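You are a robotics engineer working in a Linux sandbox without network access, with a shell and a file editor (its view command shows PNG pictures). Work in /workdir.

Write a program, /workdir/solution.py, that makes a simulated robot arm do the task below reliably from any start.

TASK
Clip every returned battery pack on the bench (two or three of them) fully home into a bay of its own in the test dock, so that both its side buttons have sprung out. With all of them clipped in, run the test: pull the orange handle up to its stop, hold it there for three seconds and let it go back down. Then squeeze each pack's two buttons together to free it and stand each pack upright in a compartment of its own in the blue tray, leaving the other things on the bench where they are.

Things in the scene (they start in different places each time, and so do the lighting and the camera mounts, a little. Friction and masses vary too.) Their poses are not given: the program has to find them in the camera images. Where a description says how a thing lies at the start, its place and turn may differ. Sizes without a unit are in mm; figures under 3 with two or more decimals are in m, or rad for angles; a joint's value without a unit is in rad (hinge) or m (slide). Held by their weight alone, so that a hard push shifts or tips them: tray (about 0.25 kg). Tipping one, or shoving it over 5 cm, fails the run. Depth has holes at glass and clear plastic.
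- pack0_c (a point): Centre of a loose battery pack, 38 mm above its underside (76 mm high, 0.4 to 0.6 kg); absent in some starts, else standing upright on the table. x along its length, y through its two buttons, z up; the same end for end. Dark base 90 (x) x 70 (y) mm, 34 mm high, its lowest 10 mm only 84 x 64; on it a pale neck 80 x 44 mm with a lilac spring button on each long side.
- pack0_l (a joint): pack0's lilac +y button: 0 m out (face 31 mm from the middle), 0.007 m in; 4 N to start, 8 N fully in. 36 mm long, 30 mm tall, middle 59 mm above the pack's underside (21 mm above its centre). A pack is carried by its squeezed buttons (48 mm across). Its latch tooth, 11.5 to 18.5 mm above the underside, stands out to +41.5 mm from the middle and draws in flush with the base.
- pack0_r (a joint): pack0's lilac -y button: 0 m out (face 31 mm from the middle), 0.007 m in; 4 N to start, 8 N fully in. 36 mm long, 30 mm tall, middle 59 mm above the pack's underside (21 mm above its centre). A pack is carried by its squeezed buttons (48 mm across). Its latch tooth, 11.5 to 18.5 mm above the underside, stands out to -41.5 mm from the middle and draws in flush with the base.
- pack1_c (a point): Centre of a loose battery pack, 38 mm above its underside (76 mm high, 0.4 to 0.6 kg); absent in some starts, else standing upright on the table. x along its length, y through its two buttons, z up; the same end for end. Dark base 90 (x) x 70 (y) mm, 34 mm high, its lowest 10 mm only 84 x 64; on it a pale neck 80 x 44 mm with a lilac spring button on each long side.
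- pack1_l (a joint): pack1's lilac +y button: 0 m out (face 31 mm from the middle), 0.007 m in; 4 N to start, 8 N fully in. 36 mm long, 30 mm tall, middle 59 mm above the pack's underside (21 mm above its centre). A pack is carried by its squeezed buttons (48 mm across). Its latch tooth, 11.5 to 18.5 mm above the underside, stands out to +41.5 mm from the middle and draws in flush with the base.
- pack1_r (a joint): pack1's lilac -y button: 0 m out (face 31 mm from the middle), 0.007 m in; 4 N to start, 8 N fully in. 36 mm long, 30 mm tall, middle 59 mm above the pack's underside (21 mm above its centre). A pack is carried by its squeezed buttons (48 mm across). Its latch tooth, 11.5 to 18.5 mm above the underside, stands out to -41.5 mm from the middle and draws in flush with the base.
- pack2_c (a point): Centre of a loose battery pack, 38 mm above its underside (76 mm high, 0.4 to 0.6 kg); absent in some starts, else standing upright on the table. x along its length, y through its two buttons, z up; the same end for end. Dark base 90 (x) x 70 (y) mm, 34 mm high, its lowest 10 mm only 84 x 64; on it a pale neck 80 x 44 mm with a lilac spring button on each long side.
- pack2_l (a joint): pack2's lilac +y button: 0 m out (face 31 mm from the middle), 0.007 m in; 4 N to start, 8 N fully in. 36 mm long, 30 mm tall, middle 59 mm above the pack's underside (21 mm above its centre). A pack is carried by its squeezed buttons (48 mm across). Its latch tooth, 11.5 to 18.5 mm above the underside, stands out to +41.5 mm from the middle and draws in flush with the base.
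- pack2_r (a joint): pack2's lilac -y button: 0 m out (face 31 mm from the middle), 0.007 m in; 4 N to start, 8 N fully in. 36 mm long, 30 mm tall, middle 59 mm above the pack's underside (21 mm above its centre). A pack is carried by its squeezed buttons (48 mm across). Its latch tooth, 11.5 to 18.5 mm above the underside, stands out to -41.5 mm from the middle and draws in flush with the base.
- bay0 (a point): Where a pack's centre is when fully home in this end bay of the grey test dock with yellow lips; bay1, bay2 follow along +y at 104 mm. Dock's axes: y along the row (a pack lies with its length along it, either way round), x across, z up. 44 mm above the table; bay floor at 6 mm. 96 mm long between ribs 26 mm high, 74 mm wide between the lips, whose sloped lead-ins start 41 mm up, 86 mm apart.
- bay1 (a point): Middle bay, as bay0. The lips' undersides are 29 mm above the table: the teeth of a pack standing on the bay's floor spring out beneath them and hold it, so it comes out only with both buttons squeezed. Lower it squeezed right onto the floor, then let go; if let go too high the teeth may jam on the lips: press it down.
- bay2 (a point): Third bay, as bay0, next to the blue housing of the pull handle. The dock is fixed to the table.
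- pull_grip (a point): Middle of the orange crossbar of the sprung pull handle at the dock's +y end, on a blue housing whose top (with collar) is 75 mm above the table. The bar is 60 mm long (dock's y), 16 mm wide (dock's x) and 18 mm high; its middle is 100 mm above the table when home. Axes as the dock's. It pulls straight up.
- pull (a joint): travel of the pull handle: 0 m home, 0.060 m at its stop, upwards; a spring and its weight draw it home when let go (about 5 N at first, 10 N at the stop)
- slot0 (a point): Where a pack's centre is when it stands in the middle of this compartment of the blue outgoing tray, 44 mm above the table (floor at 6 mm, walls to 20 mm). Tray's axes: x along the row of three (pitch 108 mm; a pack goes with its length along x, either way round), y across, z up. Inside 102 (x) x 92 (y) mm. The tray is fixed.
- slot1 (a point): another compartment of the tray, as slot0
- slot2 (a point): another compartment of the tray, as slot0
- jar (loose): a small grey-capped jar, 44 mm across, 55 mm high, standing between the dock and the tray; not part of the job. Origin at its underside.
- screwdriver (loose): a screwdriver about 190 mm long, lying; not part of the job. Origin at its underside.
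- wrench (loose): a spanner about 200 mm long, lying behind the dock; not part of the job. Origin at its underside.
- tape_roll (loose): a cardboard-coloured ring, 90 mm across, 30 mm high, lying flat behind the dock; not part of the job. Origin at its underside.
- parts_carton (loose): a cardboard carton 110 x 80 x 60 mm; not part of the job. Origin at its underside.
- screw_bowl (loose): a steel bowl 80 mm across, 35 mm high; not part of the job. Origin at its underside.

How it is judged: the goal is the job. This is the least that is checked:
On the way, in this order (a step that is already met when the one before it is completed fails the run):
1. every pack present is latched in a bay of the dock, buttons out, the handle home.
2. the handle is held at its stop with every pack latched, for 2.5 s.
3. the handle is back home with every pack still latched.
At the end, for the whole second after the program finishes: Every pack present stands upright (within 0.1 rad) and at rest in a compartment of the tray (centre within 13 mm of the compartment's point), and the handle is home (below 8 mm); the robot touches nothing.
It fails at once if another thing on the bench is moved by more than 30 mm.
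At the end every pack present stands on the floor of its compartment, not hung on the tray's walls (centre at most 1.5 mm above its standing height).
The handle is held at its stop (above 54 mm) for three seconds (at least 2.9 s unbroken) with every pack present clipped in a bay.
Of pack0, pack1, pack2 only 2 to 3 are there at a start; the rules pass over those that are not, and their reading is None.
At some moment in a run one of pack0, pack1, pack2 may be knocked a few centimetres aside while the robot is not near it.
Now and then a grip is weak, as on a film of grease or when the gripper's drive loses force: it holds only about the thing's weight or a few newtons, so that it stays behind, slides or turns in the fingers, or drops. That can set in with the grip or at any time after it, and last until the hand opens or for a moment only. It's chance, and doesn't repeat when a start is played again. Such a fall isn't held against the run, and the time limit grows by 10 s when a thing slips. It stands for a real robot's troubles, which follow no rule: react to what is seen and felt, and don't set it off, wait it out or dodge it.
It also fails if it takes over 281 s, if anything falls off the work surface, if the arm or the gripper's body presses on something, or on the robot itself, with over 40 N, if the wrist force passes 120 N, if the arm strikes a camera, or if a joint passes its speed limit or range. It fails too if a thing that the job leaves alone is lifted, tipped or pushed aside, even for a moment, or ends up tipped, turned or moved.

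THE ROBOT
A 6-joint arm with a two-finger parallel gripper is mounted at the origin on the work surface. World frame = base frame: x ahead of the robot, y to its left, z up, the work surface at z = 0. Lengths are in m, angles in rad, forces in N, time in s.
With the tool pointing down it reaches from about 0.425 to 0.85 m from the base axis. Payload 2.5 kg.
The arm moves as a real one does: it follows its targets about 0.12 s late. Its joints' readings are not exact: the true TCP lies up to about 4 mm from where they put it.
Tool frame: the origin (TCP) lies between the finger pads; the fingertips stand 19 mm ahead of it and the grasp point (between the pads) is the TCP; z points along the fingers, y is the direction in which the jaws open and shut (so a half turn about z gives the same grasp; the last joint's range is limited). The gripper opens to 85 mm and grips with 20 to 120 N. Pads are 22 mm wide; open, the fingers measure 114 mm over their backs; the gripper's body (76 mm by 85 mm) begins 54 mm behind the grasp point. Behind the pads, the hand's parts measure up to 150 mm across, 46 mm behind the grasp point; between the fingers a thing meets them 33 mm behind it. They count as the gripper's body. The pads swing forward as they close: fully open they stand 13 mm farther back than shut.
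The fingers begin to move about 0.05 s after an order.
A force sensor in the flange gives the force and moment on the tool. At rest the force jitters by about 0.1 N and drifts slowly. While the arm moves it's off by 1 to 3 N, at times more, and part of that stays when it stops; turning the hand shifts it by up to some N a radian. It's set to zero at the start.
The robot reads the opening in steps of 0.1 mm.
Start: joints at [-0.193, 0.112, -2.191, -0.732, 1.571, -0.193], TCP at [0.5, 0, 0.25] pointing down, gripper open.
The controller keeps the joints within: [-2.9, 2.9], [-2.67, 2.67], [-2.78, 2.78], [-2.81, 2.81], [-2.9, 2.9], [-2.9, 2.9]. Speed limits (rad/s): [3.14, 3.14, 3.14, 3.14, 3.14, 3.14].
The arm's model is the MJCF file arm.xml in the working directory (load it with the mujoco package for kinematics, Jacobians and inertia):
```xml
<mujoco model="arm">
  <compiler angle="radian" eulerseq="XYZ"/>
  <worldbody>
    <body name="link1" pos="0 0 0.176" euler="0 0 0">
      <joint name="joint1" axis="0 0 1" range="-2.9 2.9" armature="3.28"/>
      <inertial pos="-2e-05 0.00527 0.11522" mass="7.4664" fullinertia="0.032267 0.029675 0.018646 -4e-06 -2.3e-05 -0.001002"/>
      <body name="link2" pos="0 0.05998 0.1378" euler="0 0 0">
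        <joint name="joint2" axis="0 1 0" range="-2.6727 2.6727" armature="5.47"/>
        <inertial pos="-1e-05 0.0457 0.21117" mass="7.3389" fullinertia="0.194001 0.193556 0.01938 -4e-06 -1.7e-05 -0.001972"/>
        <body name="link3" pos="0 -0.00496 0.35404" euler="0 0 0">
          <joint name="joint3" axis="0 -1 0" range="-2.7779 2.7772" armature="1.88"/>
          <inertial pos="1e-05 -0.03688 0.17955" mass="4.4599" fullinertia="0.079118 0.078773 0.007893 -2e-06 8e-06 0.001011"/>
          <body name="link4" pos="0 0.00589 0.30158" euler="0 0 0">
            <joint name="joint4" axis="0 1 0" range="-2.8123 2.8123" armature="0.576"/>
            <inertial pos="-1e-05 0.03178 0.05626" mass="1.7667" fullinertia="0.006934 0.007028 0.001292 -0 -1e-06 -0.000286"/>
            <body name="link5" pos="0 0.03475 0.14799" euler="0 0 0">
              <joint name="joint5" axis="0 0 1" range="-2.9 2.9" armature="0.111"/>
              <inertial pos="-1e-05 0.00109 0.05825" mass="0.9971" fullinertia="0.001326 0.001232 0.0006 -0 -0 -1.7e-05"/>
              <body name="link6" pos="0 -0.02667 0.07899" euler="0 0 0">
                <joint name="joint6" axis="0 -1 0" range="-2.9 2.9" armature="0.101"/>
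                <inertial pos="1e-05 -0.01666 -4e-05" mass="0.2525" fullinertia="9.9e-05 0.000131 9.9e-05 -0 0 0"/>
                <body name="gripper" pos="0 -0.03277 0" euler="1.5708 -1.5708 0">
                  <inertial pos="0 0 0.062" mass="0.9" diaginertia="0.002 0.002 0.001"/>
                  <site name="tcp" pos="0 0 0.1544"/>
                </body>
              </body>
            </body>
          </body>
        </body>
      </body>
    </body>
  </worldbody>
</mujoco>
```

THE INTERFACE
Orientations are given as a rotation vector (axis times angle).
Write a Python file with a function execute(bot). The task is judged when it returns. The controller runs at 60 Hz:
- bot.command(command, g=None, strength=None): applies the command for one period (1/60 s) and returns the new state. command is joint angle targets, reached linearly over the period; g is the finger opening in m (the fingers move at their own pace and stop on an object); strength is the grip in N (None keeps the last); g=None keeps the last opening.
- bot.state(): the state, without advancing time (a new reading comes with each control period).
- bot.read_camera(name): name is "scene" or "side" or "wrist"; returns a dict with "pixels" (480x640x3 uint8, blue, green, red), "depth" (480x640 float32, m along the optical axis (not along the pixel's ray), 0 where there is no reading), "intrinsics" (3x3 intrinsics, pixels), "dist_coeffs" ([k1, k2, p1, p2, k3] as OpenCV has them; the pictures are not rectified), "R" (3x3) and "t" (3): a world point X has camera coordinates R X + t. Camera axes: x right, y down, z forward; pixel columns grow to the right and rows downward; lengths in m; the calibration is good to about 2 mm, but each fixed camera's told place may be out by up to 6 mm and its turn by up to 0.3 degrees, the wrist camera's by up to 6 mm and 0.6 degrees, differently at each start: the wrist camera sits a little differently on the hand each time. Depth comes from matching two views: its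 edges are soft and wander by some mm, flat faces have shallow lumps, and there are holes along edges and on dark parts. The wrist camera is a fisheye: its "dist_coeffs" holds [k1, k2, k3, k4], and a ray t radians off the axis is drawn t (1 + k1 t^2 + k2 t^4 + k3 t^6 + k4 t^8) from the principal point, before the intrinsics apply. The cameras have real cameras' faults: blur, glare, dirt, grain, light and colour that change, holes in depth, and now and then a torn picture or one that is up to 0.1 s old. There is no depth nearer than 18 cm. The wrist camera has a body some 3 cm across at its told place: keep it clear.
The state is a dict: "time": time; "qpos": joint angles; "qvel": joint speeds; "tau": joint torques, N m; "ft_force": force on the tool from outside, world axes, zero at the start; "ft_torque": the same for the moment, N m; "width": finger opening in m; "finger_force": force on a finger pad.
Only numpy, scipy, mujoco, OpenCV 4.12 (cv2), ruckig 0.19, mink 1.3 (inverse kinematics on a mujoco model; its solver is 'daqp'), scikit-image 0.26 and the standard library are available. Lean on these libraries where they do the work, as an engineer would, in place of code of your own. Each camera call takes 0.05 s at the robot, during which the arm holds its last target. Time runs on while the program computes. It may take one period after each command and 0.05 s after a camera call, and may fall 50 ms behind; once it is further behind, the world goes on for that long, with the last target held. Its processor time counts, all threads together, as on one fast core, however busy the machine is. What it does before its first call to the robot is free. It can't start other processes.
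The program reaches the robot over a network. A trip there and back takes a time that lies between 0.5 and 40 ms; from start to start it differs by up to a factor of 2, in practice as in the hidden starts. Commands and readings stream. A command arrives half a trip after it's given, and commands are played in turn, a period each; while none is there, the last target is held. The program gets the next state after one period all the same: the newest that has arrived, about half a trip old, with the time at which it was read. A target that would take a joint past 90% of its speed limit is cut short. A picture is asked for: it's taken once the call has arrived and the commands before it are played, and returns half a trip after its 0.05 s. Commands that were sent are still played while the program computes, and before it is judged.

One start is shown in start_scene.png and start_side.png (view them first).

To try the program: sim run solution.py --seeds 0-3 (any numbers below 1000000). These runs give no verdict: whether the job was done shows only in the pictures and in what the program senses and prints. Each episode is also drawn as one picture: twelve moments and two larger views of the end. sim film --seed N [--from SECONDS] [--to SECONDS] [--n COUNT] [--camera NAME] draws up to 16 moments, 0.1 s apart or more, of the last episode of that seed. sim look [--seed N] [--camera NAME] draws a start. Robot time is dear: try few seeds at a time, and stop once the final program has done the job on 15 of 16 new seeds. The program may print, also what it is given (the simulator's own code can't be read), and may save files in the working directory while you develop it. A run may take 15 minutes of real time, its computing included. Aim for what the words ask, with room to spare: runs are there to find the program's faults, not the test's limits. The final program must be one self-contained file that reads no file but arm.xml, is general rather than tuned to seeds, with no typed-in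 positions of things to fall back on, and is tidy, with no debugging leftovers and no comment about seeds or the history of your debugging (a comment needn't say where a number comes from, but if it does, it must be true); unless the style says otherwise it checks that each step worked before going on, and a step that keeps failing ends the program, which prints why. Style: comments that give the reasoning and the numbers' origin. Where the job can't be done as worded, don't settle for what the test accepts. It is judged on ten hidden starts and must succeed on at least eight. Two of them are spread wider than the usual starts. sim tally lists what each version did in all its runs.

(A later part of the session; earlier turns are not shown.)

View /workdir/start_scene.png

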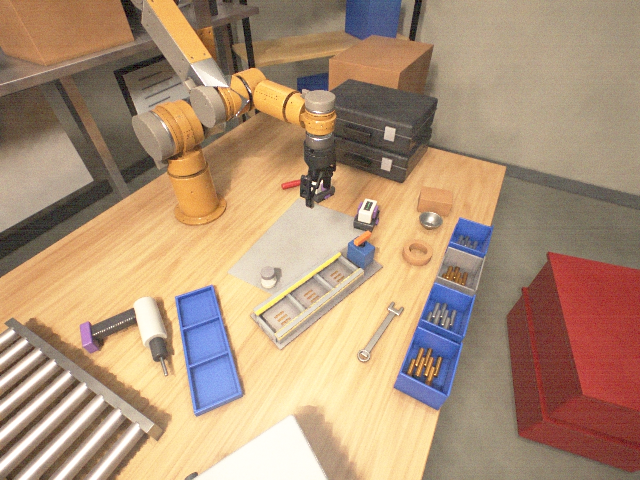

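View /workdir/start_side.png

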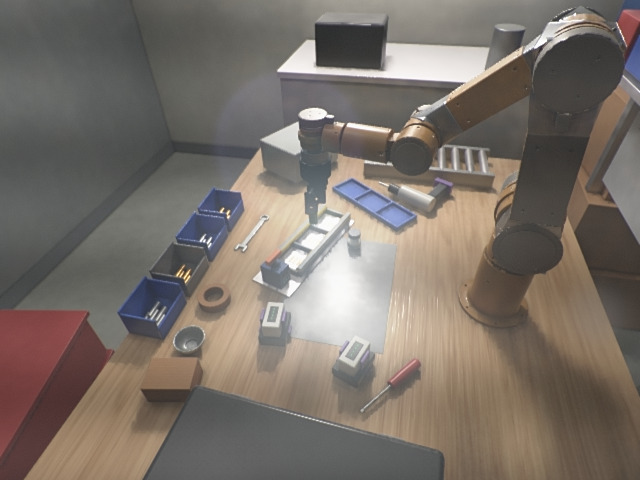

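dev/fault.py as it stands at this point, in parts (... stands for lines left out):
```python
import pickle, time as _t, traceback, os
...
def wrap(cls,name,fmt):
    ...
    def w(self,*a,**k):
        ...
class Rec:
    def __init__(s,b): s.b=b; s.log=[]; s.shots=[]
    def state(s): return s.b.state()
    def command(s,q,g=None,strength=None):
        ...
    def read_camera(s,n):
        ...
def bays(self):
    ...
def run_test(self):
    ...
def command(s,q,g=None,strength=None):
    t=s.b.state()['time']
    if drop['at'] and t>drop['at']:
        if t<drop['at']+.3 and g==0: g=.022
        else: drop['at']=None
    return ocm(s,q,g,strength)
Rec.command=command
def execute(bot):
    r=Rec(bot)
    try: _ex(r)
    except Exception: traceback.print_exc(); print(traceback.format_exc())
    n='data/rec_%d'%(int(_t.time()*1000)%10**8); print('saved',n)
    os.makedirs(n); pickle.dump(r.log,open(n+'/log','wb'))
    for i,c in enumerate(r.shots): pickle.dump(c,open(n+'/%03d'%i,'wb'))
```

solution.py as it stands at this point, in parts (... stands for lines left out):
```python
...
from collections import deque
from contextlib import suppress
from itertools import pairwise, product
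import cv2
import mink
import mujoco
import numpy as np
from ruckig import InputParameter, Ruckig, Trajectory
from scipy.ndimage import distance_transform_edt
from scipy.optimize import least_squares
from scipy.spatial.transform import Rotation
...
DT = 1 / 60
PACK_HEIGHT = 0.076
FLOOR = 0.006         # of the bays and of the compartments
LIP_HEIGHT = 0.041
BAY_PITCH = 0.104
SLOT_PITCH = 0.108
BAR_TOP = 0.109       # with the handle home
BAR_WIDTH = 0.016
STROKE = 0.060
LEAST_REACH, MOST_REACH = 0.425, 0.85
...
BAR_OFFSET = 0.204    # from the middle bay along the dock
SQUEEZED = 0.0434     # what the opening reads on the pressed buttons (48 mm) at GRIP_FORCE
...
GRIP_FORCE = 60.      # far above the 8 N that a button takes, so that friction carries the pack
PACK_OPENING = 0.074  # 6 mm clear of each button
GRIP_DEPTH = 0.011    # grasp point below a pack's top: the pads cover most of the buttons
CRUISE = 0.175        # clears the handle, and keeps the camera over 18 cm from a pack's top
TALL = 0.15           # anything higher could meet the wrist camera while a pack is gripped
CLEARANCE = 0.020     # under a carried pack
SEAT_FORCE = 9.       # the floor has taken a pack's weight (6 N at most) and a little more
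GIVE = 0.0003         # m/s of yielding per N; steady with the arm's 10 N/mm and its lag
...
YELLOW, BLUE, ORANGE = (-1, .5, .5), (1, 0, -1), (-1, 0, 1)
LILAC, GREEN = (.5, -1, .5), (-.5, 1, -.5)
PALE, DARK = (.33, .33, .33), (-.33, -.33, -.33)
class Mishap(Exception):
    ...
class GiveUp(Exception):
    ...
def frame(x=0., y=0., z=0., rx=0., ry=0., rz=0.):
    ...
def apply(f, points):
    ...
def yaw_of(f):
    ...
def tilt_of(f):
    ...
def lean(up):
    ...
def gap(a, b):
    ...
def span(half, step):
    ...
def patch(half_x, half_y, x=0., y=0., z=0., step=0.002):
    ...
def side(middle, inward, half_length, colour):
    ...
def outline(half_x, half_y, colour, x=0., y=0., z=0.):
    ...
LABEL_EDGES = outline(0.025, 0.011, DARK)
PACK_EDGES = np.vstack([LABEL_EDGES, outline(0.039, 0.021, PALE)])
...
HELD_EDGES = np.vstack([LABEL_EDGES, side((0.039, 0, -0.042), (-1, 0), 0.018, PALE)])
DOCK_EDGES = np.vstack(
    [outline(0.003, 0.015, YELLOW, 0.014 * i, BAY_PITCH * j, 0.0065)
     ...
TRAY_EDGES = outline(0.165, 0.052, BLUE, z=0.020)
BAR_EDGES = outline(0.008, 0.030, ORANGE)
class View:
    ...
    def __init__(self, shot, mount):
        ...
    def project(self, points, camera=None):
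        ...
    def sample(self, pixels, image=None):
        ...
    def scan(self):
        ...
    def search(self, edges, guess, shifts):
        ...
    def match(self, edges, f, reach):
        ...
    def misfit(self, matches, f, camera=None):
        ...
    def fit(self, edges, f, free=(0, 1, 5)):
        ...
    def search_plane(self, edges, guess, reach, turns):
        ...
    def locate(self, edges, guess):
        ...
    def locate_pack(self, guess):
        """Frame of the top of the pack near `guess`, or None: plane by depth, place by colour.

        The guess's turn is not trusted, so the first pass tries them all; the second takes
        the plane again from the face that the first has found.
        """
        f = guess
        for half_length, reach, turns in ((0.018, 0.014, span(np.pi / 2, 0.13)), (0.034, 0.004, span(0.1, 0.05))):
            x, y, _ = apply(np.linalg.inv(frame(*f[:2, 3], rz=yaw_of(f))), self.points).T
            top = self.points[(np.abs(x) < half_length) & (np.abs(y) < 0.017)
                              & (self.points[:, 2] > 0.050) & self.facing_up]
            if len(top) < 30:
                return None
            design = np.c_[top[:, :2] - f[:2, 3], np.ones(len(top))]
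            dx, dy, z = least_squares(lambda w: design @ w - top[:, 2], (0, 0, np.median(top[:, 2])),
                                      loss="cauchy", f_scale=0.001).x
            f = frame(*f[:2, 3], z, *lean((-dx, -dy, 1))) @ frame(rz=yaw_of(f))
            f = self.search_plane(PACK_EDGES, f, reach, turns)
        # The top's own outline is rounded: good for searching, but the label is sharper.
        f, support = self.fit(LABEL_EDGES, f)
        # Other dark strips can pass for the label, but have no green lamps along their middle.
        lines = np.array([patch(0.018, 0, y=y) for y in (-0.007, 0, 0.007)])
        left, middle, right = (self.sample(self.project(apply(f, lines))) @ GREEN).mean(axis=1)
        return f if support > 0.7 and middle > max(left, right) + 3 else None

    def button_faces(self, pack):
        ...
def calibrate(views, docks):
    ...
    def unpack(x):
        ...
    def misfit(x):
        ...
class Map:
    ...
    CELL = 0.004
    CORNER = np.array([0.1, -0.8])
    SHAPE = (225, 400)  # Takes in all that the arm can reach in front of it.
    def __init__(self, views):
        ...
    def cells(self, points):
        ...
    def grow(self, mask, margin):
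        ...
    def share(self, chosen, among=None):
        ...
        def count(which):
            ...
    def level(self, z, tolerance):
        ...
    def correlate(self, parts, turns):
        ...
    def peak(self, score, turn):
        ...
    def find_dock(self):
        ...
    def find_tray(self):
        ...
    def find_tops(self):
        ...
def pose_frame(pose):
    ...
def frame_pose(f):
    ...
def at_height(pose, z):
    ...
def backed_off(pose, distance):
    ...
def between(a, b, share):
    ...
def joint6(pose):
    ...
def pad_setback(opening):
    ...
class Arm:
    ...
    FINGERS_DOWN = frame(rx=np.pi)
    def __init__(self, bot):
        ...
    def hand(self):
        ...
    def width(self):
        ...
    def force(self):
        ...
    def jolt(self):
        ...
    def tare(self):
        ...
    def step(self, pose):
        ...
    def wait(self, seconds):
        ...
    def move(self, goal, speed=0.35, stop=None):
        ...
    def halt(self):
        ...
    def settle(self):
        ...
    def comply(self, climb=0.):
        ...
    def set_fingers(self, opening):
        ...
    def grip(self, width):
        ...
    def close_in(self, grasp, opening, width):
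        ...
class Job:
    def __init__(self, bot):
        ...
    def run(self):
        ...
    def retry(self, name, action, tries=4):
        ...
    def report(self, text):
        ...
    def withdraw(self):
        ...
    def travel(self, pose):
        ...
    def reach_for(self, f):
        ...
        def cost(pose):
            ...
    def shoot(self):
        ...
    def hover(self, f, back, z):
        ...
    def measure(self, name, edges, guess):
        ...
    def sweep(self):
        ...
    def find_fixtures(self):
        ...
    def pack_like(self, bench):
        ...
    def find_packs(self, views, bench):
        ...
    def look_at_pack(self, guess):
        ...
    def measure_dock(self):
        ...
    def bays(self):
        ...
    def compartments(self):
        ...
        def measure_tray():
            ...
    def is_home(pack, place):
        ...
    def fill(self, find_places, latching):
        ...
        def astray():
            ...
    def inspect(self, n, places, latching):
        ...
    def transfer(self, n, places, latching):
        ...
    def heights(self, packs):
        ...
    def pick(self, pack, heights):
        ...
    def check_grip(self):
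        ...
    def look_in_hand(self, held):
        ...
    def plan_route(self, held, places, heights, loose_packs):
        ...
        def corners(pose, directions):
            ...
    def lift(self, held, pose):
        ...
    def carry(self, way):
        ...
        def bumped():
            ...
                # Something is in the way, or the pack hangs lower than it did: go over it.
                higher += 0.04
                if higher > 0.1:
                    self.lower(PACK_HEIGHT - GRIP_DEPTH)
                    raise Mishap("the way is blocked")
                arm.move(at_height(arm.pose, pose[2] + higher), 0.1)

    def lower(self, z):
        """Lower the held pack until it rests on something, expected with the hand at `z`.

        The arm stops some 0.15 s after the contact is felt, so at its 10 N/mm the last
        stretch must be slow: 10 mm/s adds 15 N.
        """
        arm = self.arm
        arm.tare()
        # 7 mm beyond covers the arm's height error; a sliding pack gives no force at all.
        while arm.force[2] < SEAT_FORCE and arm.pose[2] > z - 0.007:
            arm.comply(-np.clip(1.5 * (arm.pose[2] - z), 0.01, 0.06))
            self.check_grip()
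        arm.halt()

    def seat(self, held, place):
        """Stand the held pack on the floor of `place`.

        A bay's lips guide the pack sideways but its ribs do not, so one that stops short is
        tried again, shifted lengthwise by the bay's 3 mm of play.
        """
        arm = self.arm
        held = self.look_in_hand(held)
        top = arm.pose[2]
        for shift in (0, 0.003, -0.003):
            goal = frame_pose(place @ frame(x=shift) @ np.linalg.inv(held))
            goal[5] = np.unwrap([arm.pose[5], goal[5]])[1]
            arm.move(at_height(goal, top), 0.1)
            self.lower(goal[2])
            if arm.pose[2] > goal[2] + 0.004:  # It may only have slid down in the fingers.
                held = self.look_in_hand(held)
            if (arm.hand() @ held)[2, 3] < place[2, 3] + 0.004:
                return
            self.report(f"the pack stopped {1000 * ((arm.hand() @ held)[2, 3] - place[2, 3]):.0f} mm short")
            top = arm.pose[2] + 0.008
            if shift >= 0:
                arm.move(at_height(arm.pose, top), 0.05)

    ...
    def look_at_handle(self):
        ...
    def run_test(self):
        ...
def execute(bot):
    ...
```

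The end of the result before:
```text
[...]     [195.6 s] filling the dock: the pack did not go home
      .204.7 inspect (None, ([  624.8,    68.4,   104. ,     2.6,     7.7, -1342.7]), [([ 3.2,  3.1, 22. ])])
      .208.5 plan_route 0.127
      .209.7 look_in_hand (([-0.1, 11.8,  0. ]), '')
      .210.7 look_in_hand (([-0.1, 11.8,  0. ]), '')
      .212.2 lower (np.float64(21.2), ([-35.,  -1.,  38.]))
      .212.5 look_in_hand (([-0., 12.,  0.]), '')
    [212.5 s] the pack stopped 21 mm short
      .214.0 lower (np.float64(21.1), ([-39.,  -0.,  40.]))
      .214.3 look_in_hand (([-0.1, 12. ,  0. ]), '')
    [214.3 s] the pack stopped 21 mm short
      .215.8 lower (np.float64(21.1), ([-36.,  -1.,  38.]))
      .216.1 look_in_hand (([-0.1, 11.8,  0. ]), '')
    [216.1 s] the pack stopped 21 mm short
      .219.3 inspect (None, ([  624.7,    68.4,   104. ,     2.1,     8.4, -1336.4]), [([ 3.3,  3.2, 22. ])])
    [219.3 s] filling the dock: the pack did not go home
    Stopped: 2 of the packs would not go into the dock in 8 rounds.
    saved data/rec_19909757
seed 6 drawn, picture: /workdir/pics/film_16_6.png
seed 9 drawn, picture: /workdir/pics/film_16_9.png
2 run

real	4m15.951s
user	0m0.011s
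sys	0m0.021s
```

```bash
cd /workdir; python - <<'E'
exec(open('dev/ed.py').read())
block("    def lower(","    def seat(",'''    def lower(self, z):
        """Lower the held pack until it rests on something, expected with the hand at `z`.

        The arm stops some 0.15 s after the contact is felt, so at its 10 N/mm the last
        stretch must be slow: 10 mm/s adds 15 N. An early contact may be a lip's lead-in,
        which pushes sideways as well; the hand gets a second to give way and go on.
        """
        arm = self.arm
        arm.tare()
        stalled = 0.
        # 7 mm beyond covers the arm's height error; a sliding pack gives no force at all.
        while arm.pose[2] > z - 0.007 and stalled < 1:
            if arm.force[2] < SEAT_FORCE:
                stalled = 0.
                arm.comply(-np.clip(1.5 * (arm.pose[2] - z), 0.01, 0.06))
            elif arm.pose[2] > z + 0.003:
                stalled += DT
                arm.comply()
            else:
                break
            self.check_grip()
        arm.halt()

''')
save()
s=open('dev/fault.py').read()
s=s.replace("def execute(bot):",'''orp=Job.report; cnt=[0]
def report(self,t):
    orp(self,t); cnt[0]+='filling' in t
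    if cnt[0]>1: raise GiveUp('dev abort')
Job.report=report
Job.compartments=lambda self:(_ for _ in ()).throw(GiveUp('dev end'))
def execute(bot):''')
open('dev/fault.py','w').write(s)
E
time sim run dev/fault.py --seeds 6 | sed 's/array//g'
```

```text
seed 6: ran (152.33 s, 7.63 s of it while the program computed)
  peaks (forces smoothed over 0.04 s; joint_speed as a share of its limit): {'wrist_N': 55.79, 'joint_speed': 0.62}
  printed:
      . 17.9 measure_dock (([-0.0024, -0.0023,  0.0056]), ([666.7, -65.3,   0. ,   0. ,   0. , 115.1]), ([ 508. , -340. ,    0. ,    0. ,    0. , -942.5]), 3)
      . 20.4 inspect (None, ([518.6, -17.4,  76. ,   4.3,  -0.9, 210.8]), [])
      . 24.2 plan_route 0.127
      . 25.9 look_in_hand (([-0.8, 11.8,  0. ]), '')
      . 29.0 look_in_hand (([-0.9, 11.6,  0. ]), '')
      . 32.9 lower (np.float64(11.1), ([-4.,  3., 16.]))
      . 33.2 look_in_hand (([-0.6, 11.8,  0. ]), '')
    [ 33.2 s] the pack stopped 11 mm short
      . 35.8 lower (np.float64(11.1), ([-3.,  3.,  9.]))
      . 36.1 look_in_hand (([-0.5, 11.8,  0. ]), '')
    [ 36.1 s] the pack stopped 11 mm short
      . 38.6 lower (np.float64(11.7), ([-2.,  2., 11.]))
      . 38.9 look_in_hand (([-0.7, 11.6,  0. ]), '')
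    [ 38.9 s] the pack stopped 12 mm short
      . 42.0 inspect (None, ([ 653.5,   42.1,   86.5, -115. ,  -15.4, 1692.3]), [([9.2, 3.7, 4.5])])
    [ 42.0 s] filling the dock: the pack did not go home
      . 51.3 inspect (None, ([  653.7,    42.1,    86.5,  -114.9,   -11.8, -1448.9]), [([9.1, 3.6, 4.5])])
      . 55.0 plan_route 0.127
      . 56.5 look_in_hand (([ 0.9, 11.7,  0. ]), '')
      . 57.8 look_in_hand (([ 0.9, 11.7,  0. ]), '')
      . 60.3 lower (np.float64(21.1), ([-2., -0., 15.]))
      . 60.6 look_in_hand (([ 0.8, 11.5,  0. ]), '')
    [ 60.6 s] the pack stopped 21 mm short
      . 64.3 lower (np.float64(1.2), ([-3.,  0., 15.]))
      . 67.4 inspect (2, ([ 654.3,   35.5,   82.2,   -2. ,   -2. , 1686.5]), [([2.5, 3.7, 0.2])])
      . 69.8 inspect (None, ([ 470. ,  212.6,   76.2,    1.1,    1.7, -952. ]), [])
      . 73.5 plan_route 0.126
      . 75.1 look_in_hand (([ 0.8, 11.4,  0. ]), '')
      . 78.6 look_in_hand (([ 0.9, 11.5,  0. ]), '')
      . 81.4 lower (np.float64(1.3), ([-3.,  2., 13.]))
      . 84.4 inspect (1, ([ 664.1,  -66.4,   82.1,   -1.1,   -2.6, 1685. ]), [([-0.8, -1.3,  0.1])])
      . 87.4 inspect (None, ([ 366.1,  316.1,   76.3,    0.1,   -0.3, -582.9]), [])
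      . 91.2 plan_route 0.127
      . 92.8 look_in_hand (([ 1.2, 11.4,  0. ]), '')
      . 97.1 look_in_hand (([ 1.2, 11.3,  0. ]), '')
      .100.1 lower (np.float64(10.8), ([-5.,  0., 16.]))
      .100.4 look_in_hand (([ 0.9, 11.3,  0. ]), '')
    [100.4 s] the pack stopped 11 mm short
      .103.0 lower (np.float64(11.2), ([-5., -2., 16.]))
      .103.3 look_in_hand (([ 0.9, 11.3,  0. ]), '')
    [103.3 s] the pack stopped 11 mm short
      .105.9 lower (np.float64(1.5), ([-16.,   6.,  18.]))
      .108.9 inspect (0, ([ 678.4, -167.2,   82.3,   -3.5,   -1.3, 1689.9]), [([-3.6,  0.1,  0.3])])
    [114.9 s] all 3 packs are in the dock
    [124.8 s] the test: the handle slipped in the fingers
    [132.7 s] the test: the handle slipped in the fingers
    [145.4 s] the handle was held at its stop (60 mm) for 3.3 s
    Stopped: dev end.
    saved data/rec_20161457
seed 6 drawn, picture: /workdir/pics/film_17_6.png
1 run

real	3m47.782s
user	0m0.026s
sys	0m0.010s
```

```bash
cd /workdir; python - <<'E'
exec(open('dev/ed.py').read())
rep("(0, 0.003, -0.003)","(0, 0.004, -0.004)")
rep("shifted lengthwise by the bay's 3 mm of play.","shifted lengthwise by a little more than the bay's 3 mm of play.")
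save()
E
awk 'length>112{print FILENAME": "FNR": "length}' solution.py; sed -n 1,130p solution.py; sed -n '/^class Job/,$p' solution.py | head -c 20000
```

```bash
cd /workdir; sed -n '/    def lift/,$p' solution.py
```

```text
solution.py: 274: 114
"""Clip the returned battery packs into the test dock, run the test, and move them to the tray.

Only the wrist camera is used: it rides on the hand, so most of the arm's position
error drops out of what it measures. Things are found roughly by their heights, which
do not depend on the light, and then exactly by their colour edges. Every contact is
made by feel, and every step is checked before the next one starts.

Lengths are in m, angles in rad, forces in N. A "frame" is a 4x4 homogeneous matrix.
"""
from collections import deque
from contextlib import suppress
from itertools import pairwise, product

import cv2
import mink
import mujoco
import numpy as np
from ruckig import InputParameter, Ruckig, Trajectory
from scipy.ndimage import distance_transform_edt
from scipy.optimize import least_squares
from scipy.spatial.transform import Rotation

cv2.setNumThreads(1)  # All threads' time is charged, so more of them gain nothing.

# ---------------------------------------------------------------- sizes

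# From the task description.
DT = 1 / 60
PACK_HEIGHT = 0.076
FLOOR = 0.006         # of the bays and of the compartments
LIP_HEIGHT = 0.041
BAY_PITCH = 0.104
SLOT_PITCH = 0.108
BAR_TOP = 0.109       # with the handle home
BAR_WIDTH = 0.016
STROKE = 0.060
LEAST_REACH, MOST_REACH = 0.425, 0.85

# Measured on the robot.
BAR_OFFSET = 0.204    # from the middle bay along the dock
SQUEEZED = 0.0434     # what the opening reads on the pressed buttons (48 mm) at GRIP_FORCE

# Chosen.
GRIP_FORCE = 60.      # far above the 8 N that a button takes, so that friction carries the pack
PACK_OPENING = 0.074  # 6 mm clear of each button
GRIP_DEPTH = 0.011    # grasp point below a pack's top: the pads cover most of the buttons
CRUISE = 0.175        # clears the handle, and keeps the camera over 18 cm from a pack's top
TALL = 0.15           # anything higher could meet the wrist camera while a pack is gripped
CLEARANCE = 0.020     # under a carried pack
SEAT_FORCE = 9.       # the floor has taken a pack's weight (6 N at most) and a little more
GIVE = 0.0003         # m/s of yielding per N; steady with the arm's 10 N/mm and its lag

# Weights on (blue, green, red) that make a colour stand out from what borders it.
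YELLOW, BLUE, ORANGE = (-1, .5, .5), (1, 0, -1), (-1, 0, 1)
LILAC, GREEN = (.5, -1, .5), (-.5, 1, -.5)
PALE, DARK = (.33, .33, .33), (-.33, -.33, -.33)


class Mishap(Exception):
    """A step did not work; it can be tried again."""


class GiveUp(Exception):
    """The job cannot be finished."""


# ---------------------------------------------------------------- frames

def frame(x=0., y=0., z=0., rx=0., ry=0., rz=0.):
    """Frame at (x, y, z), turned by the rotation vector (rx, ry, rz)."""
    f = np.eye(4)
    f[:3, :3] = cv2.Rodrigues(np.array([rx, ry, rz], float))[0]
    f[:3, 3] = x, y, z
    return f


def apply(f, points):
    return points @ f[:3, :3].T + f[:3, 3]


def yaw_of(f):
    return np.arctan2(f[1, 0], f[0, 0])


def tilt_of(f):
    return np.arccos(min(f[2, 2], 1.))


def lean(up):
    """The x and y of the rotation vector that takes the vertical to `up`."""
    return Rotation.align_vectors([up], [[0, 0, 1]])[0].as_rotvec()[:2]


def gap(a, b):
    """Horizontal distance between two frames."""
    return np.linalg.norm(a[:2, 3] - b[:2, 3])


def span(half, step):
    return np.linspace(-half, half, 2 * round(half / step) + 1)


def patch(half_x, half_y, x=0., y=0., z=0., step=0.002):
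    """Points that fill a level rectangle."""
    return np.array([(x + u, y + v, z) for u in span(half_x, step) for v in span(half_y, step)])


# ---------------------------------------------------------------- colour-edge models

def side(middle, inward, half_length, colour):
    """Samples of a straight level edge, as rows of (point, inward direction, colour weights).

    The colour lies on the inward side. Corners are left out, since blur rounds them.
    """
    along = np.array([-inward[1], inward[0], 0.])
    return np.array([[*(middle + s * along), *inward, 0., *colour]
                     for s in span(half_length - 0.002, 0.003)])


def outline(half_x, half_y, colour, x=0., y=0., z=0.):
    return np.vstack([side((x + s * half_x, y, z), (-s, 0), half_y, colour) for s in (-1, 1)]
                     + [side((x, y + s * half_y, z), (0, -s), half_x, colour) for s in (-1, 1)])


# Sizes that the task does not give (label, contacts, lips' length, tray's rim) were
# measured in wrist-camera pictures. Origins: the middle of the pack's top, of the bar's
# top, and the table under the middle of the dock and of the tray.
LABEL_EDGES = outline(0.025, 0.011, DARK)
PACK_EDGES = np.vstack([LABEL_EDGES, outline(0.039, 0.021, PALE)])
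# A held pack also shows the foot of its neck, 42 mm down, which tells how it leans.
class Job:
    def __init__(self, bot):
        self.bot, self.arm = bot, Arm(bot)
        self.mount = np.eye(4)
        self.dock = self.tray = None
        self.map = None       # The first survey, for its heights of everything but the packs.
        self.hazard = None    # Cells with loose things that a falling pack must not hit.
        self.packs = []       # Frames of the packs' tops, as last seen.
        self.count = 2        # The most packs seen at once; the task promises two at least.

    def run(self):
        self.retry("finding the dock and the tray", self.find_fixtures)
        self.retry("measuring the dock", self.measure_dock)
        self.fill(self.bays, latching=True)
        self.retry("the test", self.run_test)
        self.retry("the handle's return", self.look_at_handle)
        self.fill(self.compartments, latching=False)

    def retry(self, name, action, tries=4):
        for _ in range(tries):
            try:
                return action()
            except Mishap as mishap:
                self.report(f"{name}: {mishap}")
                self.withdraw()
        raise GiveUp(f"{name} failed {tries} times")

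    def report(self, text):
        print(f"[{self.arm.state['time']:5.1f} s] {text}")

    # ------------------------------------------------------------ getting about

    def withdraw(self):
        """Let go, and rise clear of everything in the work area."""
        arm = self.arm
        if arm.opening == 0:
            arm.set_fingers(min(arm.width + PACK_OPENING - SQUEEZED, PACK_OPENING))
        if np.hypot(*arm.pose[3:5]) > 0.1:  # Leaning fingers would take the pack with them.
            arm.move(backed_off(arm.pose, 0.045), 0.1)
        arm.move(at_height(arm.pose, max(arm.pose[2], CRUISE)), 0.25)
        arm.opening = PACK_OPENING

    def travel(self, pose):
        """Move the empty hand, crossing the bench no lower than CRUISE."""
        if self.arm.pose[2] < CRUISE - 0.001:
            self.withdraw()
        self.arm.move(pose)

    def reach_for(self, f):
        """The hand's pose at frame `f`, in the better of the two half turns."""
        def cost(pose):
            # The camera stands 75 mm ahead of, 23 mm beside and 124 mm above the grasp point.
            camera = apply(pose_frame(pose), patch(0.04, 0.04, 0.075, 0.023, step=0.008))
            strikes = self.map.height[self.map.cells(camera)].max() > TALL
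            # 2.5 rad leaves 0.4 to joint 6's limit, for corrections and a tilted hand.
            return abs(joint6(pose)) > 2.5, strikes, abs(pose[5] - self.arm.pose[5])
        return min((frame_pose(f) + (0, 0, 0, 0, 0, k * np.pi) for k in range(-2, 3)), key=cost)

    def shoot(self):
        """A picture at rest, after the 0.1 s by which a picture may be out of date."""
        self.arm.settle()
        self.arm.wait(0.1)
        return View(self.bot.read_camera("wrist"), self.mount)

    def hover(self, f, back, z):
        """Bring the upright hand over frame `f`, set `back` so that the fingers do not hide it."""
        pose = self.reach_for(frame(*f[:3, 3], rz=yaw_of(f)))
        place = apply(pose_frame(pose), np.array([-back, 0, 0]))[:2]
        radius = np.linalg.norm(place)
        self.travel(np.r_[place / radius * radius.clip(LEAST_REACH, MOST_REACH - 0.02), z, pose[3:]])

    def measure(self, name, edges, guess):
        """Locate a thing from where the hand is. Returns its frame and the view.

        Two pictures in a row must agree to 1 mm, which a torn one would not.
        """
        last = None
        for _ in range(5):
            view = self.shoot()
            f, support = view.locate(edges, guess) if last is None else view.fit(edges, last)
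            if support > 0.6 and last is not None and gap(f, last) < 0.001:
                return f, view
            last = f if support > 0.6 else None
        raise Mishap(f"could not make out the {name}")

    # ------------------------------------------------------------ seeing

    def sweep(self):
        """Three overlapping views of the bench, starting on the side where the hand is."""
        views = []
        for bearing in np.array([0.55, 0, -0.55]) * (1 if self.arm.pose[1] > 0 else -1):
            # 0.28 m up, the fingers clear the tallest clutter (cases, 0.25 m).
            self.travel(np.array([0.47 * np.cos(bearing), 0.47 * np.sin(bearing), 0.28, 0, 0, bearing]))
            views.append(self.shoot().scan())
        return views, Map(views)

    def find_fixtures(self):
        views, self.map = self.sweep()
        (self.dock, dock_score), (self.tray, tray_score) = self.map.find_dock(), self.map.find_tray()
        if min(dock_score, tray_score) < 0.6:
            raise Mishap(f"poor matches (dock {dock_score:.2f}, tray {tray_score:.2f})")
        self.find_packs(views, self.map)

        for pack in self.packs:
            self.map.height[self.map.cells(apply(pack, patch(0.053, 0.048)))] = 0
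        loose = self.map.height > 0.008
        loose[self.map.cells(apply(self.dock, patch(0.075, 0.21, y=0.04)))] = False
        loose[self.map.cells(apply(self.tray, patch(0.18, 0.067)))] = False
        # Margins: a pack may tumble as it lands, and the camera stands out 45 mm beyond it.
        self.hazard = self.map.grow(loose, 0.02) | self.map.grow(self.map.height > TALL, 0.06)

    def pack_like(self, bench):
        """The map's pack-sized tops, less the handle's housing and ledges on tall clutter."""
        return [top for top in bench.find_tops()
                if gap(top, self.dock @ frame(y=BAR_OFFSET)) > 0.045
                and self.map.height[self.map.cells(apply(top, patch(0.06, 0.06)))].max() < TALL]

    def find_packs(self, views, bench):
        self.packs = []
        for top in self.pack_like(bench):
            pack = min(views, key=lambda view: gap(view.camera, top)).locate_pack(top)
            if pack is None:
                pack = self.look_at_pack(top)[0]
            if pack is not None and all(gap(pack, other) > 0.05 for other in self.packs):
                self.packs.append(pack)
        self.count = max(self.count, len(self.packs))

    def look_at_pack(self, guess):
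        """Close look for the pack at or near `guess`. Returns its frame (or None) and the view."""
        last = None
        self.hover(guess, 0.04, max(CRUISE, guess[2, 3] + 0.09))
        for _ in range(5):
            view = self.shoot().scan()
            pack = view.locate_pack(guess)
            if pack is None:
                # It may have been knocked aside: take the nearest top, but not a neighbour's.
                others = [p for p in self.packs if gap(p, guess) > 0.05]
                tops = [t for t in self.pack_like(Map([view]))
                        if gap(t, guess) < 0.1 and all(gap(t, p) > 0.03 for p in others)]
                if tops:
                    guess = min(tops, key=lambda top: gap(top, guess))
                    self.hover(guess, 0.04, self.arm.pose[2])
            elif last is not None and gap(pack, last) < 0.001:
                return pack, view
            else:
                guess = pack
            last = pack
        return None, None

    def measure_dock(self):
        """Calibrate the camera's mount on the dock, and locate the dock with it."""
        self.mount = np.eye(4)
        centre = np.r_[self.dock[:2, 3], CRUISE + 0.02, 0, 0, 0]
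        views, docks = [], []
        for turn in (2.1, 0.7, -0.7, -2.1):  # Values of joint 6, well spread over its range.
            self.travel(np.r_[centre[:5], joint6(centre) - turn])
            with suppress(Mishap):  # One view may be lost to glare.
                dock, view = self.measure("dock", DOCK_EDGES, self.dock)
                views.append(view)
                docks.append(dock)
        if len(views) < 3:
            raise Mishap(f"the dock could be made out in only {len(views)} of 4 views")
        mount, dock, error = calibrate(views, docks)
        # The task allows the mount 6 mm; the arm's own height error of up to 4 mm adds to it.
        if error > 0.5 or np.abs(mount[:3, 3]).max() > 0.012:
            raise Mishap(f"the views of the dock disagree ({error:.2f} pixels)")
        self.mount, self.dock = mount, frame(*dock[:2, 3], rz=yaw_of(dock))

    def bays(self):
        """Frames of a pack's top when it is home in each bay."""
        return [self.dock @ frame(y=i * BAY_PITCH, z=FLOOR + PACK_HEIGHT, rz=np.pi / 2) for i in (-1, 0, 1)]

    def compartments(self):
        """The same for the tray, which is measured afresh since a push can shift it."""
        def measure_tray():
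            # With the camera right above it, the tray's rim is its outline.
            self.hover(self.tray @ frame(rz=np.pi / 2), 0.06, 0.22)
            return self.measure("tray", TRAY_EDGES, self.tray)[0]
        self.tray = self.retry("measuring the tray", measure_tray)
        return [self.tray @ frame(x=i * SLOT_PITCH, z=FLOOR + PACK_HEIGHT) for i in (-1, 0, 1)]

    # ------------------------------------------------------------ moving the packs

    @staticmethod
    def is_home(pack, place):
        """A pack caught on a lip, rib or wall stands at least 4.5 mm high or leans."""
        return gap(pack, place) < 0.010 and abs(pack[2, 3] - place[2, 3]) < 0.003 and tilt_of(pack) < 0.06

    def fill(self, find_places, latching):
        """Bring every pack to a place of its own, until a fresh survey finds them all there."""
        goal = "dock" if latching else "tray"
        checked = set()  # Places whose pack has passed a close look.
        short_surveys = 0

        def astray():
            return [n for n, pack in enumerate(self.packs)
                    if not any(self.is_home(pack, places[i]) for i in checked)]

        for _ in range(8):
            places = find_places()
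            checked = {i for i in checked if any(self.is_home(pack, places[i]) for pack in self.packs)}
            try:
                while waiting := astray():
                    # The nearest first: that clears the way for the rest.
                    nearest = min(waiting, key=lambda n: gap(self.packs[n], places[1]))
                    checked.add(self.transfer(nearest, places, latching))
            except Mishap as mishap:
                self.report(f"filling the {goal}: {mishap}")
                self.withdraw()

            self.find_packs(*self.sweep())
            if len(self.packs) == self.count and not astray():
                self.report(f"all {self.count} packs are in the {goal}")
                return
            short_surveys += len(self.packs) < self.count
            if short_surveys > 2:
                raise GiveUp(f"only {len(self.packs)} of {self.count} packs can be found top side up, "
                             "and this program cannot set a fallen pack upright")
        raise GiveUp(f"{len(astray())} of the packs would not go into the {goal} in 8 rounds")

    def inspect(self, n, places, latching):
        """Look closely at pack n; returns the index of the place in which it is home, or None."""
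        pack, view = self.look_at_pack(self.packs[n])
        if pack is None:
            raise Mishap("a pack is not where it was expected")
        self.packs[n] = pack
        # A button that is out reaches 31 mm. A tooth that rests against its lip (37 mm, with
        # 2 mm of play) keeps it within 28.5 mm.
        if latching and view.button_faces(pack).min() < 0.0285:
            return None
        return next((i for i, place in enumerate(places) if self.is_home(pack, place)), None)

    def transfer(self, n, places, latching):
        """Take pack n to a free place and check it there. Returns the place's index."""
        home = self.inspect(n, places, latching)
        if home is not None:
            return home
        others = self.packs[:n] + self.packs[n + 1:]
        # 75 mm: any nearer, and the other pack is in that place or across it.
        free = [place for place in places if all(gap(place, p) > 0.075 for p in others)]
        if not free:
            raise Mishap("no place is free")
        heights = self.heights(others)
        held = self.pick(self.packs[n], heights)
        place, way = self.plan_route(held, free, heights, [p for p in others if p[2, 3] < PACK_HEIGHT + 0.003])
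        held = self.lift(held, way[0])
        self.carry(way[1:])
        self.packs[n] = place
        self.seat(held, place)
        self.withdraw()
        home = self.inspect(n, places, latching)
        if home is None:
            raise Mishap("the pack did not go home")
        return home

    def heights(self, packs):
        """The bench's heights with the necks and buttons of `packs` drawn in."""
        heights = self.map.height.copy()
        for pack in packs:
            cells = self.map.cells(apply(pack, patch(0.040, 0.031)))
            heights[cells] = np.maximum(heights[cells], pack[2, 3] + 0.04 * np.sin(tilt_of(pack)))
        return heights

    def pick(self, pack, heights):
        """Squeeze a pack's buttons. Returns the frame of its top in the hand's frame."""
        if tilt_of(pack) < 0.03:  # Within the depth's noise of upright.
            pack = frame(*pack[:3, 3], rz=yaw_of(pack))
        # The part-open hand's underside, from the task's sizes: fingertips, then the linkage
        # that widens to 150 mm above them.
        underside = np.vstack([patch(hx, 0.007, y=s * y, z=z) for s in (-1, 1) for hx, y, z in
                               ((0.013, 0.046, -0.016), (0.016, 0.058, 0.012), (0.020, 0.070, 0.032))])
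        underside = apply(pack @ frame(z=-GRIP_DEPTH), underside)
        # Grip higher if something is in the way; 12 mm higher still covers 13 mm of the button.
        higher = np.clip((heights[self.map.cells(underside)] + 0.003 - underside[:, 2]).max(), 0, 0.012)
        held = frame(z=GRIP_DEPTH - higher)
        self.arm.close_in(self.reach_for(pack @ np.linalg.inv(held)), PACK_OPENING, SQUEEZED)
        if not self.arm.grip(SQUEEZED):
            raise Mishap(f"the buttons are not squeezed (fingers {1000 * self.arm.width:.1f} mm apart)")
        return held

    def check_grip(self):
        """The fingers close further when the buttons have left them."""
        if self.arm.width < SQUEEZED - 0.003:
            self.arm.halt()
            raise Mishap("the pack slipped out of the fingers")

    def look_in_hand(self, held):
        """Measure how the pack sits in the hand, given how it sat before.

        Between flat pads it can only slide along x and z and swing about y. If no picture
        shows it, the old frame stands, and the seating force is left to catch the rest.
        """
        for _ in range(2):
            view = self.shoot()
            self.check_grip()
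            hand = self.arm.hand()
            f, support = view.fit(HELD_EDGES, hand @ held, (0, 1, 2, 4, 5))
            if support < 0.9:
                shifts = [(x, 0, z, 0, a, 0) for x, z, a in
                          product(span(0.014, 0.002), np.arange(-0.03, 0.006, 0.003), span(0.4, 0.05))]
                guess = view.search(np.vstack([PACK_EDGES, HELD_EDGES]), hand @ held, shifts)
                f, support = max((f, support), view.fit(HELD_EDGES, guess, (0, 1, 2, 4, 5)), key=lambda r: r[1])
            if support > 0.75:
                x, _, z, _, swing, _ = frame_pose(np.linalg.inv(hand) @ f)
                return frame(x, 0, z, ry=swing if abs(swing) > 0.04 else 0)
        return held

    def plan_route(self, held, places, heights, loose_packs):
        """Choose one of `places` and a level way to it. Returns the place, turned as the
        pack will stand in it, and the way's corners.

        A pack that falls should not fall far, nor onto anything loose, so the way goes round
        tall and loose things rather than over them. The hand turns on the middle leg only,
        so that a pack can leave and enter a row sideways, between its neighbours.
        """
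        hazard = self.hazard.copy()
        for pack in loose_packs:  # Each may have been knocked a few cm since it was last seen.
            hazard[self.map.cells(apply(pack, patch(0.08, 0.07)))] = True

        def corners(pose, directions):
            turns = pose[5] + np.array(directions) * np.pi / 4
            around = [pose + (d * np.cos(a), d * np.sin(a), 0, 0, 0, 0) for a in turns for d in (0.11, 0.2)]
            return [pose] + [p for p in around
                             if LEAST_REACH < np.hypot(*p[:2]) < MOST_REACH - 0.05 and abs(joint6(p)) < 2.7]

        body = patch(0.051, 0.048, step=0.006)[:, :2] @ (1, 1j)  # A pack, teeth and 6 mm to spare.
        start = self.arm.pose * (1, 1, 1, 0, 0, 1)
        routes = []
        for place in places:
            goal = self.reach_for(place)
            for first, second in product(corners(start, range(8)), corners(goal, (-2, 2))):
                way = [start, first, second, goal]
                poses = np.vstack([between(a, b, np.linspace(0, 1, 16)) for a, b in pairwise(way)])
                centres = poses[:, :2] @ (1, 1j)
                swept = centres[:, None] + np.exp(1j * poses[:, 5:]) * body
                cells = self.map.cells(np.dstack([swept.real, swept.imag]))
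                under = heights[cells].max(axis=1)
                tallest = max(under.max(), LIP_HEIGHT)
                # The cost is in metres of way, weighted by how badly a fall there would end:
                # leaning on a lip, close to something loose, or tumbling off something tall.
                # Every 10 mm of height adds 0.1 m.
                risk = 1 + 2 * (under > 0.03) + 4 * hazard[cells].max(axis=1) + 15 * (under > 0.05)
                routes.append((np.abs(np.diff(centres)) @ risk[1:] + 10 * tallest, tallest, way))
        _, tallest, way = min(routes, key=lambda route: route[0])
        z = max(tallest + PACK_HEIGHT - held[2, 3], start[2]) + CLEARANCE
        return pose_frame(way[-1]), [at_height(pose, z) for pose in way]

    def lift(self, held, pose):
        """Raise the gripped pack to the height of `pose`. Returns how it then sits in the hand."""
        arm = self.arm
        start = arm.pose[2]
        while arm.pose[2] < pose[2]:
            # Slowly at first, where the teeth pass the lips, and easing off at the top.
            arm.comply(min(0.015 + 2.5 * (arm.pose[2] - start), 0.015 + 5 * (pose[2] - arm.pose[2]), 0.1))
            self.check_grip()
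            if arm.force[2] < -25:  # A pack weighs 6 N at most.
                arm.move(at_height(arm.pose, start), 0.05)
                raise Mishap("the pack does not come free")
        seen = self.look_in_hand(held)
        if seen[2, 3] < held[2, 3] - 0.008 or tilt_of(seen) > 0.15:
            # It is still over the spot that it came from, which is the safest place to regrip.
            self.lower(start + held[2, 3] - seen[2, 3])
            raise Mishap("the pack slid in the fingers")
        return seen

    def carry(self, way):
        arm = self.arm

        def bumped():
            self.check_grip()
            return arm.jolt > 12  # Twice a pack's weight.

        higher = 0.
        for pose in way:
            while not arm.move(at_height(pose, pose[2] + higher), 0.25, bumped):
                # Something is in the way, or the pack hangs lower than it did: go over it.
                higher += 0.04
                if higher > 0.1:
                    self.lower(PACK_HEIGHT - GRIP_DEPTH)
                    raise Mishap("the way is blocked")
                arm.move(at_height(arm.pose, pose[2] + higher), 0.1)

    def lower(self, z):
        """Lower the held pack until it rests on something, expected with the hand at `z`.

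        The arm stops some 0.15 s after the contact is felt, so at its 10 N/mm the last
        stretch must be slow: 10 mm/s adds 15 N. An early contact may be a lip's lead-in,
        which pushes sideways as well; the hand gets a second to give way and go on.
        """
        arm = self.arm
        arm.tare()
        stalled
```

```text
    def lift(self, held, pose):
        """Raise the gripped pack to the height of `pose`. Returns how it then sits in the hand."""
        arm = self.arm
        start = arm.pose[2]
        while arm.pose[2] < pose[2]:
            # Slowly at first, where the teeth pass the lips, and easing off at the top.
            arm.comply(min(0.015 + 2.5 * (arm.pose[2] - start), 0.015 + 5 * (pose[2] - arm.pose[2]), 0.1))
            self.check_grip()
            if arm.force[2] < -25:  # A pack weighs 6 N at most.
                arm.move(at_height(arm.pose, start), 0.05)
                raise Mishap("the pack does not come free")
        seen = self.look_in_hand(held)
        if seen[2, 3] < held[2, 3] - 0.008 or tilt_of(seen) > 0.15:
            # It is still over the spot that it came from, which is the safest place to regrip.
            self.lower(start + held[2, 3] - seen[2, 3])
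            raise Mishap("the pack slid in the fingers")
        return seen

    def carry(self, way):
        arm = self.arm

        def bumped():
            self.check_grip()
            return arm.jolt > 12  # Twice a pack's weight.

        higher = 0.
        for pose in way:
            while not arm.move(at_height(pose, pose[2] + higher), 0.25, bumped):
                # Something is in the way, or the pack hangs lower than it did: go over it.
                higher += 0.04
                if higher > 0.1:
                    self.lower(PACK_HEIGHT - GRIP_DEPTH)
                    raise Mishap("the way is blocked")
                arm.move(at_height(arm.pose, pose[2] + higher), 0.1)

    def lower(self, z):
        """Lower the held pack until it rests on something, expected with the hand at `z`.

        The arm stops some 0.15 s after the contact is felt, so at its 10 N/mm the last
        stretch must be slow: 10 mm/s adds 15 N. An early contact may be a lip's lead-in,
        which pushes sideways as well; the hand gets a second to give way and go on.
        """
        arm = self.arm
        arm.tare()
        stalled = 0.
        # 7 mm beyond covers the arm's height error; a sliding pack gives no force at all.
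        while arm.pose[2] > z - 0.007 and stalled < 1:
            if arm.force[2] < SEAT_FORCE:
                stalled = 0.
                arm.comply(-np.clip(1.5 * (arm.pose[2] - z), 0.01, 0.06))
            elif arm.pose[2] > z + 0.003:
                stalled += DT
                arm.comply()
            else:
                break
            self.check_grip()
        arm.halt()

    def seat(self, held, place):
        """Stand the held pack on the floor of `place`.

        A bay's lips guide the pack sideways but its ribs do not, so one that stops short is
        tried again, shifted lengthwise by a little more than the bay's 3 mm of play.
        """
        arm = self.arm
        held = self.look_in_hand(held)
        top = arm.pose[2]
        for shift in (0, 0.004, -0.004):
            goal = frame_pose(place @ frame(x=shift) @ np.linalg.inv(held))
            goal[5] = np.unwrap([arm.pose[5], goal[5]])[1]
            arm.move(at_height(goal, top), 0.1)
            self.lower(goal[2])
            if arm.pose[2] > goal[2] + 0.004:  # It may only have slid down in the fingers.
                held = self.look_in_hand(held)
            if (arm.hand() @ held)[2, 3] < place[2, 3] + 0.004:
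                return
            self.report(f"the pack stopped {1000 * ((arm.hand() @ held)[2, 3] - place[2, 3]):.0f} mm short")
            top = arm.pose[2] + 0.008
            if shift >= 0:
                arm.move(at_height(arm.pose, top), 0.05)

    # ------------------------------------------------------------ the test

    def look_at_handle(self):
        """Returns the frame of the bar's top, having checked that the handle is home."""
        expected = self.dock @ frame(y=BAR_OFFSET, z=BAR_TOP)
        self.hover(expected @ frame(rz=np.pi / 2), 0.06, CRUISE + 0.02)
        bar, view = self.measure("handle", BAR_EDGES, expected)
        x, y, z = apply(np.linalg.inv(bar), view.scan().points).T
        on_bar = z[(np.abs(x) < 0.005) & (np.abs(y) < 0.025)]
        if len(on_bar) and np.median(on_bar) > 0.005:
            raise Mishap("the handle is not home")
        return bar

    def run_test(self):
        arm = self.arm
        bar = self.look_at_handle()
        # The grasp point at the bar's middle leaves the fingertips 6 mm above the collar.
        grasp = self.reach_for(frame(*bar[:2, 3], BAR_TOP - 0.009, rz=yaw_of(self.dock) + np.pi / 2))
        arm.close_in(grasp, 0.045, BAR_WIDTH)
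        if not arm.grip(BAR_WIDTH):
            raise Mishap(f"the handle is not gripped (fingers {1000 * arm.width:.1f} mm apart)")

        # The spring gives 10 N at the stop, so a steady pull of over 14 N at full travel can
        # only be the stop's. Whenever the pull falls below that, the time starts again.
        home, began = arm.hand()[2, 3], arm.state["time"]
        since = began
        while arm.state["time"] < since + 3.3:
            travel, pull = arm.hand()[2, 3] - home, -arm.force[2]
            # 15 mm further on, a sliding bar is about to leave the pads.
            if travel > STROKE + 0.015 or arm.width < BAR_WIDTH - 0.005:
                raise Mishap("the handle slipped in the fingers")
            if arm.state["time"] > began + 15 or pull > 45:
                raise Mishap(f"the handle does not stay at its stop ({1000 * travel:.0f} mm, {pull:.0f} N)")
            if pull < 14 or travel < STROKE - 0.005:
                since = arm.state["time"]
            arm.comply(np.clip(2 * (home + STROKE - arm.pose[2]), 0.004, 0.04) if pull < 17 else 0.)
        self.report(f"the handle was held at its stop ({1000 * travel:.0f} mm) for 3.3 s")

        # Ease it down rather than let it snap back.
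        bottom = home + max(travel - STROKE, 0) + 0.001
        while arm.pose[2] > bottom and arm.force[2] < 5 and arm.width > BAR_WIDTH - 0.005:
            arm.comply(-np.clip(2 * (arm.pose[2] - bottom), 0.01, 0.04))
        arm.settle()
        self.withdraw()


def execute(bot):
    try:
        Job(bot).run()
    except GiveUp as reason:
        print(f"Stopped: {reason}.")
```

```bash
cd /workdir; python - <<'E'
exec(open('dev/ed.py').read())
rep("apply(top, patch(0.06, 0.06))","apply(top, patch(0.035, 0.035))")
rep("# top, and the table under the middle of the dock and of the tray.\n","# top, and the table under the middle of the dock and of the tray. The neck's rounded\n# edges show 1 mm inside its 80 x 44 mm.\n")
rep('''                    # The nearest first: that clears the way for the rest.
                    nearest = min(waiting, key=lambda n: gap(self.packs[n], places[1]))
                    checked.add(self.transfer(nearest, places, latching))
''','''                    # The nearest with room for the fingers first: that clears the way for the rest.
                    first = min(waiting, key=lambda n: (self.rise_needed(n) > MOST_RISE,
                                                        gap(self.packs[n], places[1])))
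                    checked.add(self.transfer(first, places, latching))
''')
rep("CRUISE = 0.175 ","MOST_RISE = 0.012     # gripping this much higher still covers 13 mm of each button\nCRUISE = 0.175 ")
block("        others = self.packs[:n] + self.packs[n + 1:]\n        # 75 mm","        held = self.lift(",'''        # 75 mm: any nearer, and the other pack is in that place or across it.
        free = [place for place in places if all(gap(place, p) > 0.075 for p in self.others(n))]
        if not free:
            raise Mishap("no place is free")
        held = self.pick(n)
        place, way = self.plan_route(n, held, free)
''')
block("    def heights(self","        self.arm.close_in(self.reach_for(pack",'''    def others(self, n):
        return self.packs[:n] + self.packs[n + 1:]

    def obstacles(self, n):
        """The bench's heights, with the necks and buttons of all packs but pack n drawn in."""
        heights = self.map.height.copy()
        for pack in self.others(n):
            cells = self.map.cells(apply(pack, patch(0.040, 0.031)))
            heights[cells] = np.maximum(heights[cells], pack[2, 3] + 0.04 * np.sin(tilt_of(pack)))
        return heights

    def rise_needed(self, n):
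        """How much higher than usual the hand must grip pack n, to clear its neighbours by 3 mm."""
        # The part-open hand's underside, estimated from the task's sizes: the fingertips, then
        # the linkage that widens to 150 mm above them.
        underside = np.vstack([patch(hx, 0.007, y=s * y, z=z) for s in (-1, 1) for hx, y, z in
                               ((0.013, 0.046, -0.016), (0.016, 0.058, 0.012), (0.020, 0.070, 0.032))])
        underside = apply(self.packs[n] @ frame(z=-GRIP_DEPTH), underside)
        return max((self.obstacles(n)[self.map.cells(underside)] + 0.003 - underside[:, 2]).max(), 0)

    def pick(self, n):
        """Squeeze pack n's buttons. Returns the frame of its top in the hand's frame."""
        pack = self.packs[n]
        if tilt_of(pack) < 0.03:  # Within the depth's noise of upright.
            pack = frame(*pack[:3, 3], rz=yaw_of(pack))
        held = frame(z=GRIP_DEPTH - min(self.rise_needed(n), MOST_RISE))
''')
rep("def plan_route(self, held, places, heights, loose_packs):","def plan_route(self, n, held, places):")
rep('''"""Choose one of `places` and a level way to it. Returns the place, turned as the
        pack will stand in it, and the way's corners.''','''"""Choose one of `places` for pack n, and a level way to it. Returns the place, turned
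        as the pack will stand in it, and the way's corners.''')
rep('''        hazard = self.hazard.copy()
        for pack in loose_packs:  # Each may have been knocked a few cm since it was last seen.
            hazard[self.map.cells(apply(pack, patch(0.08, 0.07)))] = True
''','''        heights, hazard = self.obstacles(n), self.hazard.copy()
        for pack in self.others(n):
            # One on the bare table may have been knocked a few cm since it was last seen.
            if pack[2, 3] < PACK_HEIGHT + FLOOR / 2:
                hazard[self.map.cells(apply(pack, patch(0.08, 0.07)))] = True
''')
rep("""        for half_length, reach, turns in ((0.018, 0.014, span(np.pi / 2, 0.13)), (0.034, 0.004, span(0.1, 0.05))):
""","""        for half_length, reach, turns in ((0.018, 0.014, span(np.pi / 2, 0.13)),
                                          (0.034, 0.004, span(0.1, 0.05))):
""")
rep('''    def carry(self, way):
''','''    def carry(self, way):
        """Take the held pack along the corners of `way`, watching the grip and the force."""
''')
rep('''    def run_test(self):
''','''    def run_test(self):
        """Pull the handle to its stop, hold it for 3 s with 0.3 s to spare, and let it down."""
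''')
save()
E
time sim run solution.py --seeds 100-103
```

```text
seed 100: ran (123.19 s, 5.93 s of it while the program computed)
  peaks (forces smoothed over 0.04 s; joint_speed as a share of its limit): {'wrist_N': 31.63, 'joint_speed': 0.66}
  printed:
    [ 58.5 s] all 2 packs are in the dock
    [ 71.2 s] the handle was held at its stop (60 mm) for 3.3 s
    [121.4 s] all 2 packs are in the tray
seed 101: ran (117.39 s, 5.62 s of it while the program computed)
  peaks (forces smoothed over 0.04 s; joint_speed as a share of its limit): {'wrist_N': 31.98, 'joint_speed': 0.63}
  printed:
    [ 55.9 s] all 2 packs are in the dock
    [ 68.9 s] the handle was held at its stop (60 mm) for 3.3 s
    [115.5 s] all 2 packs are in the tray
seed 102: ran (121.77 s, 6.04 s of it while the program computed)
  peaks (forces smoothed over 0.04 s; joint_speed as a share of its limit): {'wrist_N': 31.05, 'joint_speed': 0.64}
  printed:
    [ 58.4 s] all 2 packs are in the dock
    [ 71.3 s] the handle was held at its stop (60 mm) for 3.3 s
    [120.0 s] all 2 packs are in the tray
seed 103: ran (119.17 s, 6.08 s of it while the program computed)
  peaks (forces smoothed over 0.04 s; joint_speed as a share of its limit): {'wrist_N': 30.57, 'joint_speed': 0.62}
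  printed:
    [ 59.6 s] all 2 packs are in the dock
    [ 72.4 s] the handle was held at its stop (60 mm) for 3.3 s
    [117.4 s] all 2 packs are in the tray
seed 100 drawn, picture: /workdir/pics/film_21_100.png
seed 101 drawn, picture: /workdir/pics/film_21_101.png
seed 102 drawn, picture: /workdir/pics/film_21_102.png
seed 103 drawn, picture: /workdir/pics/film_21_103.png
4 run

real	2m41.429s
user	0m0.034s
sys	0m0.008s
```

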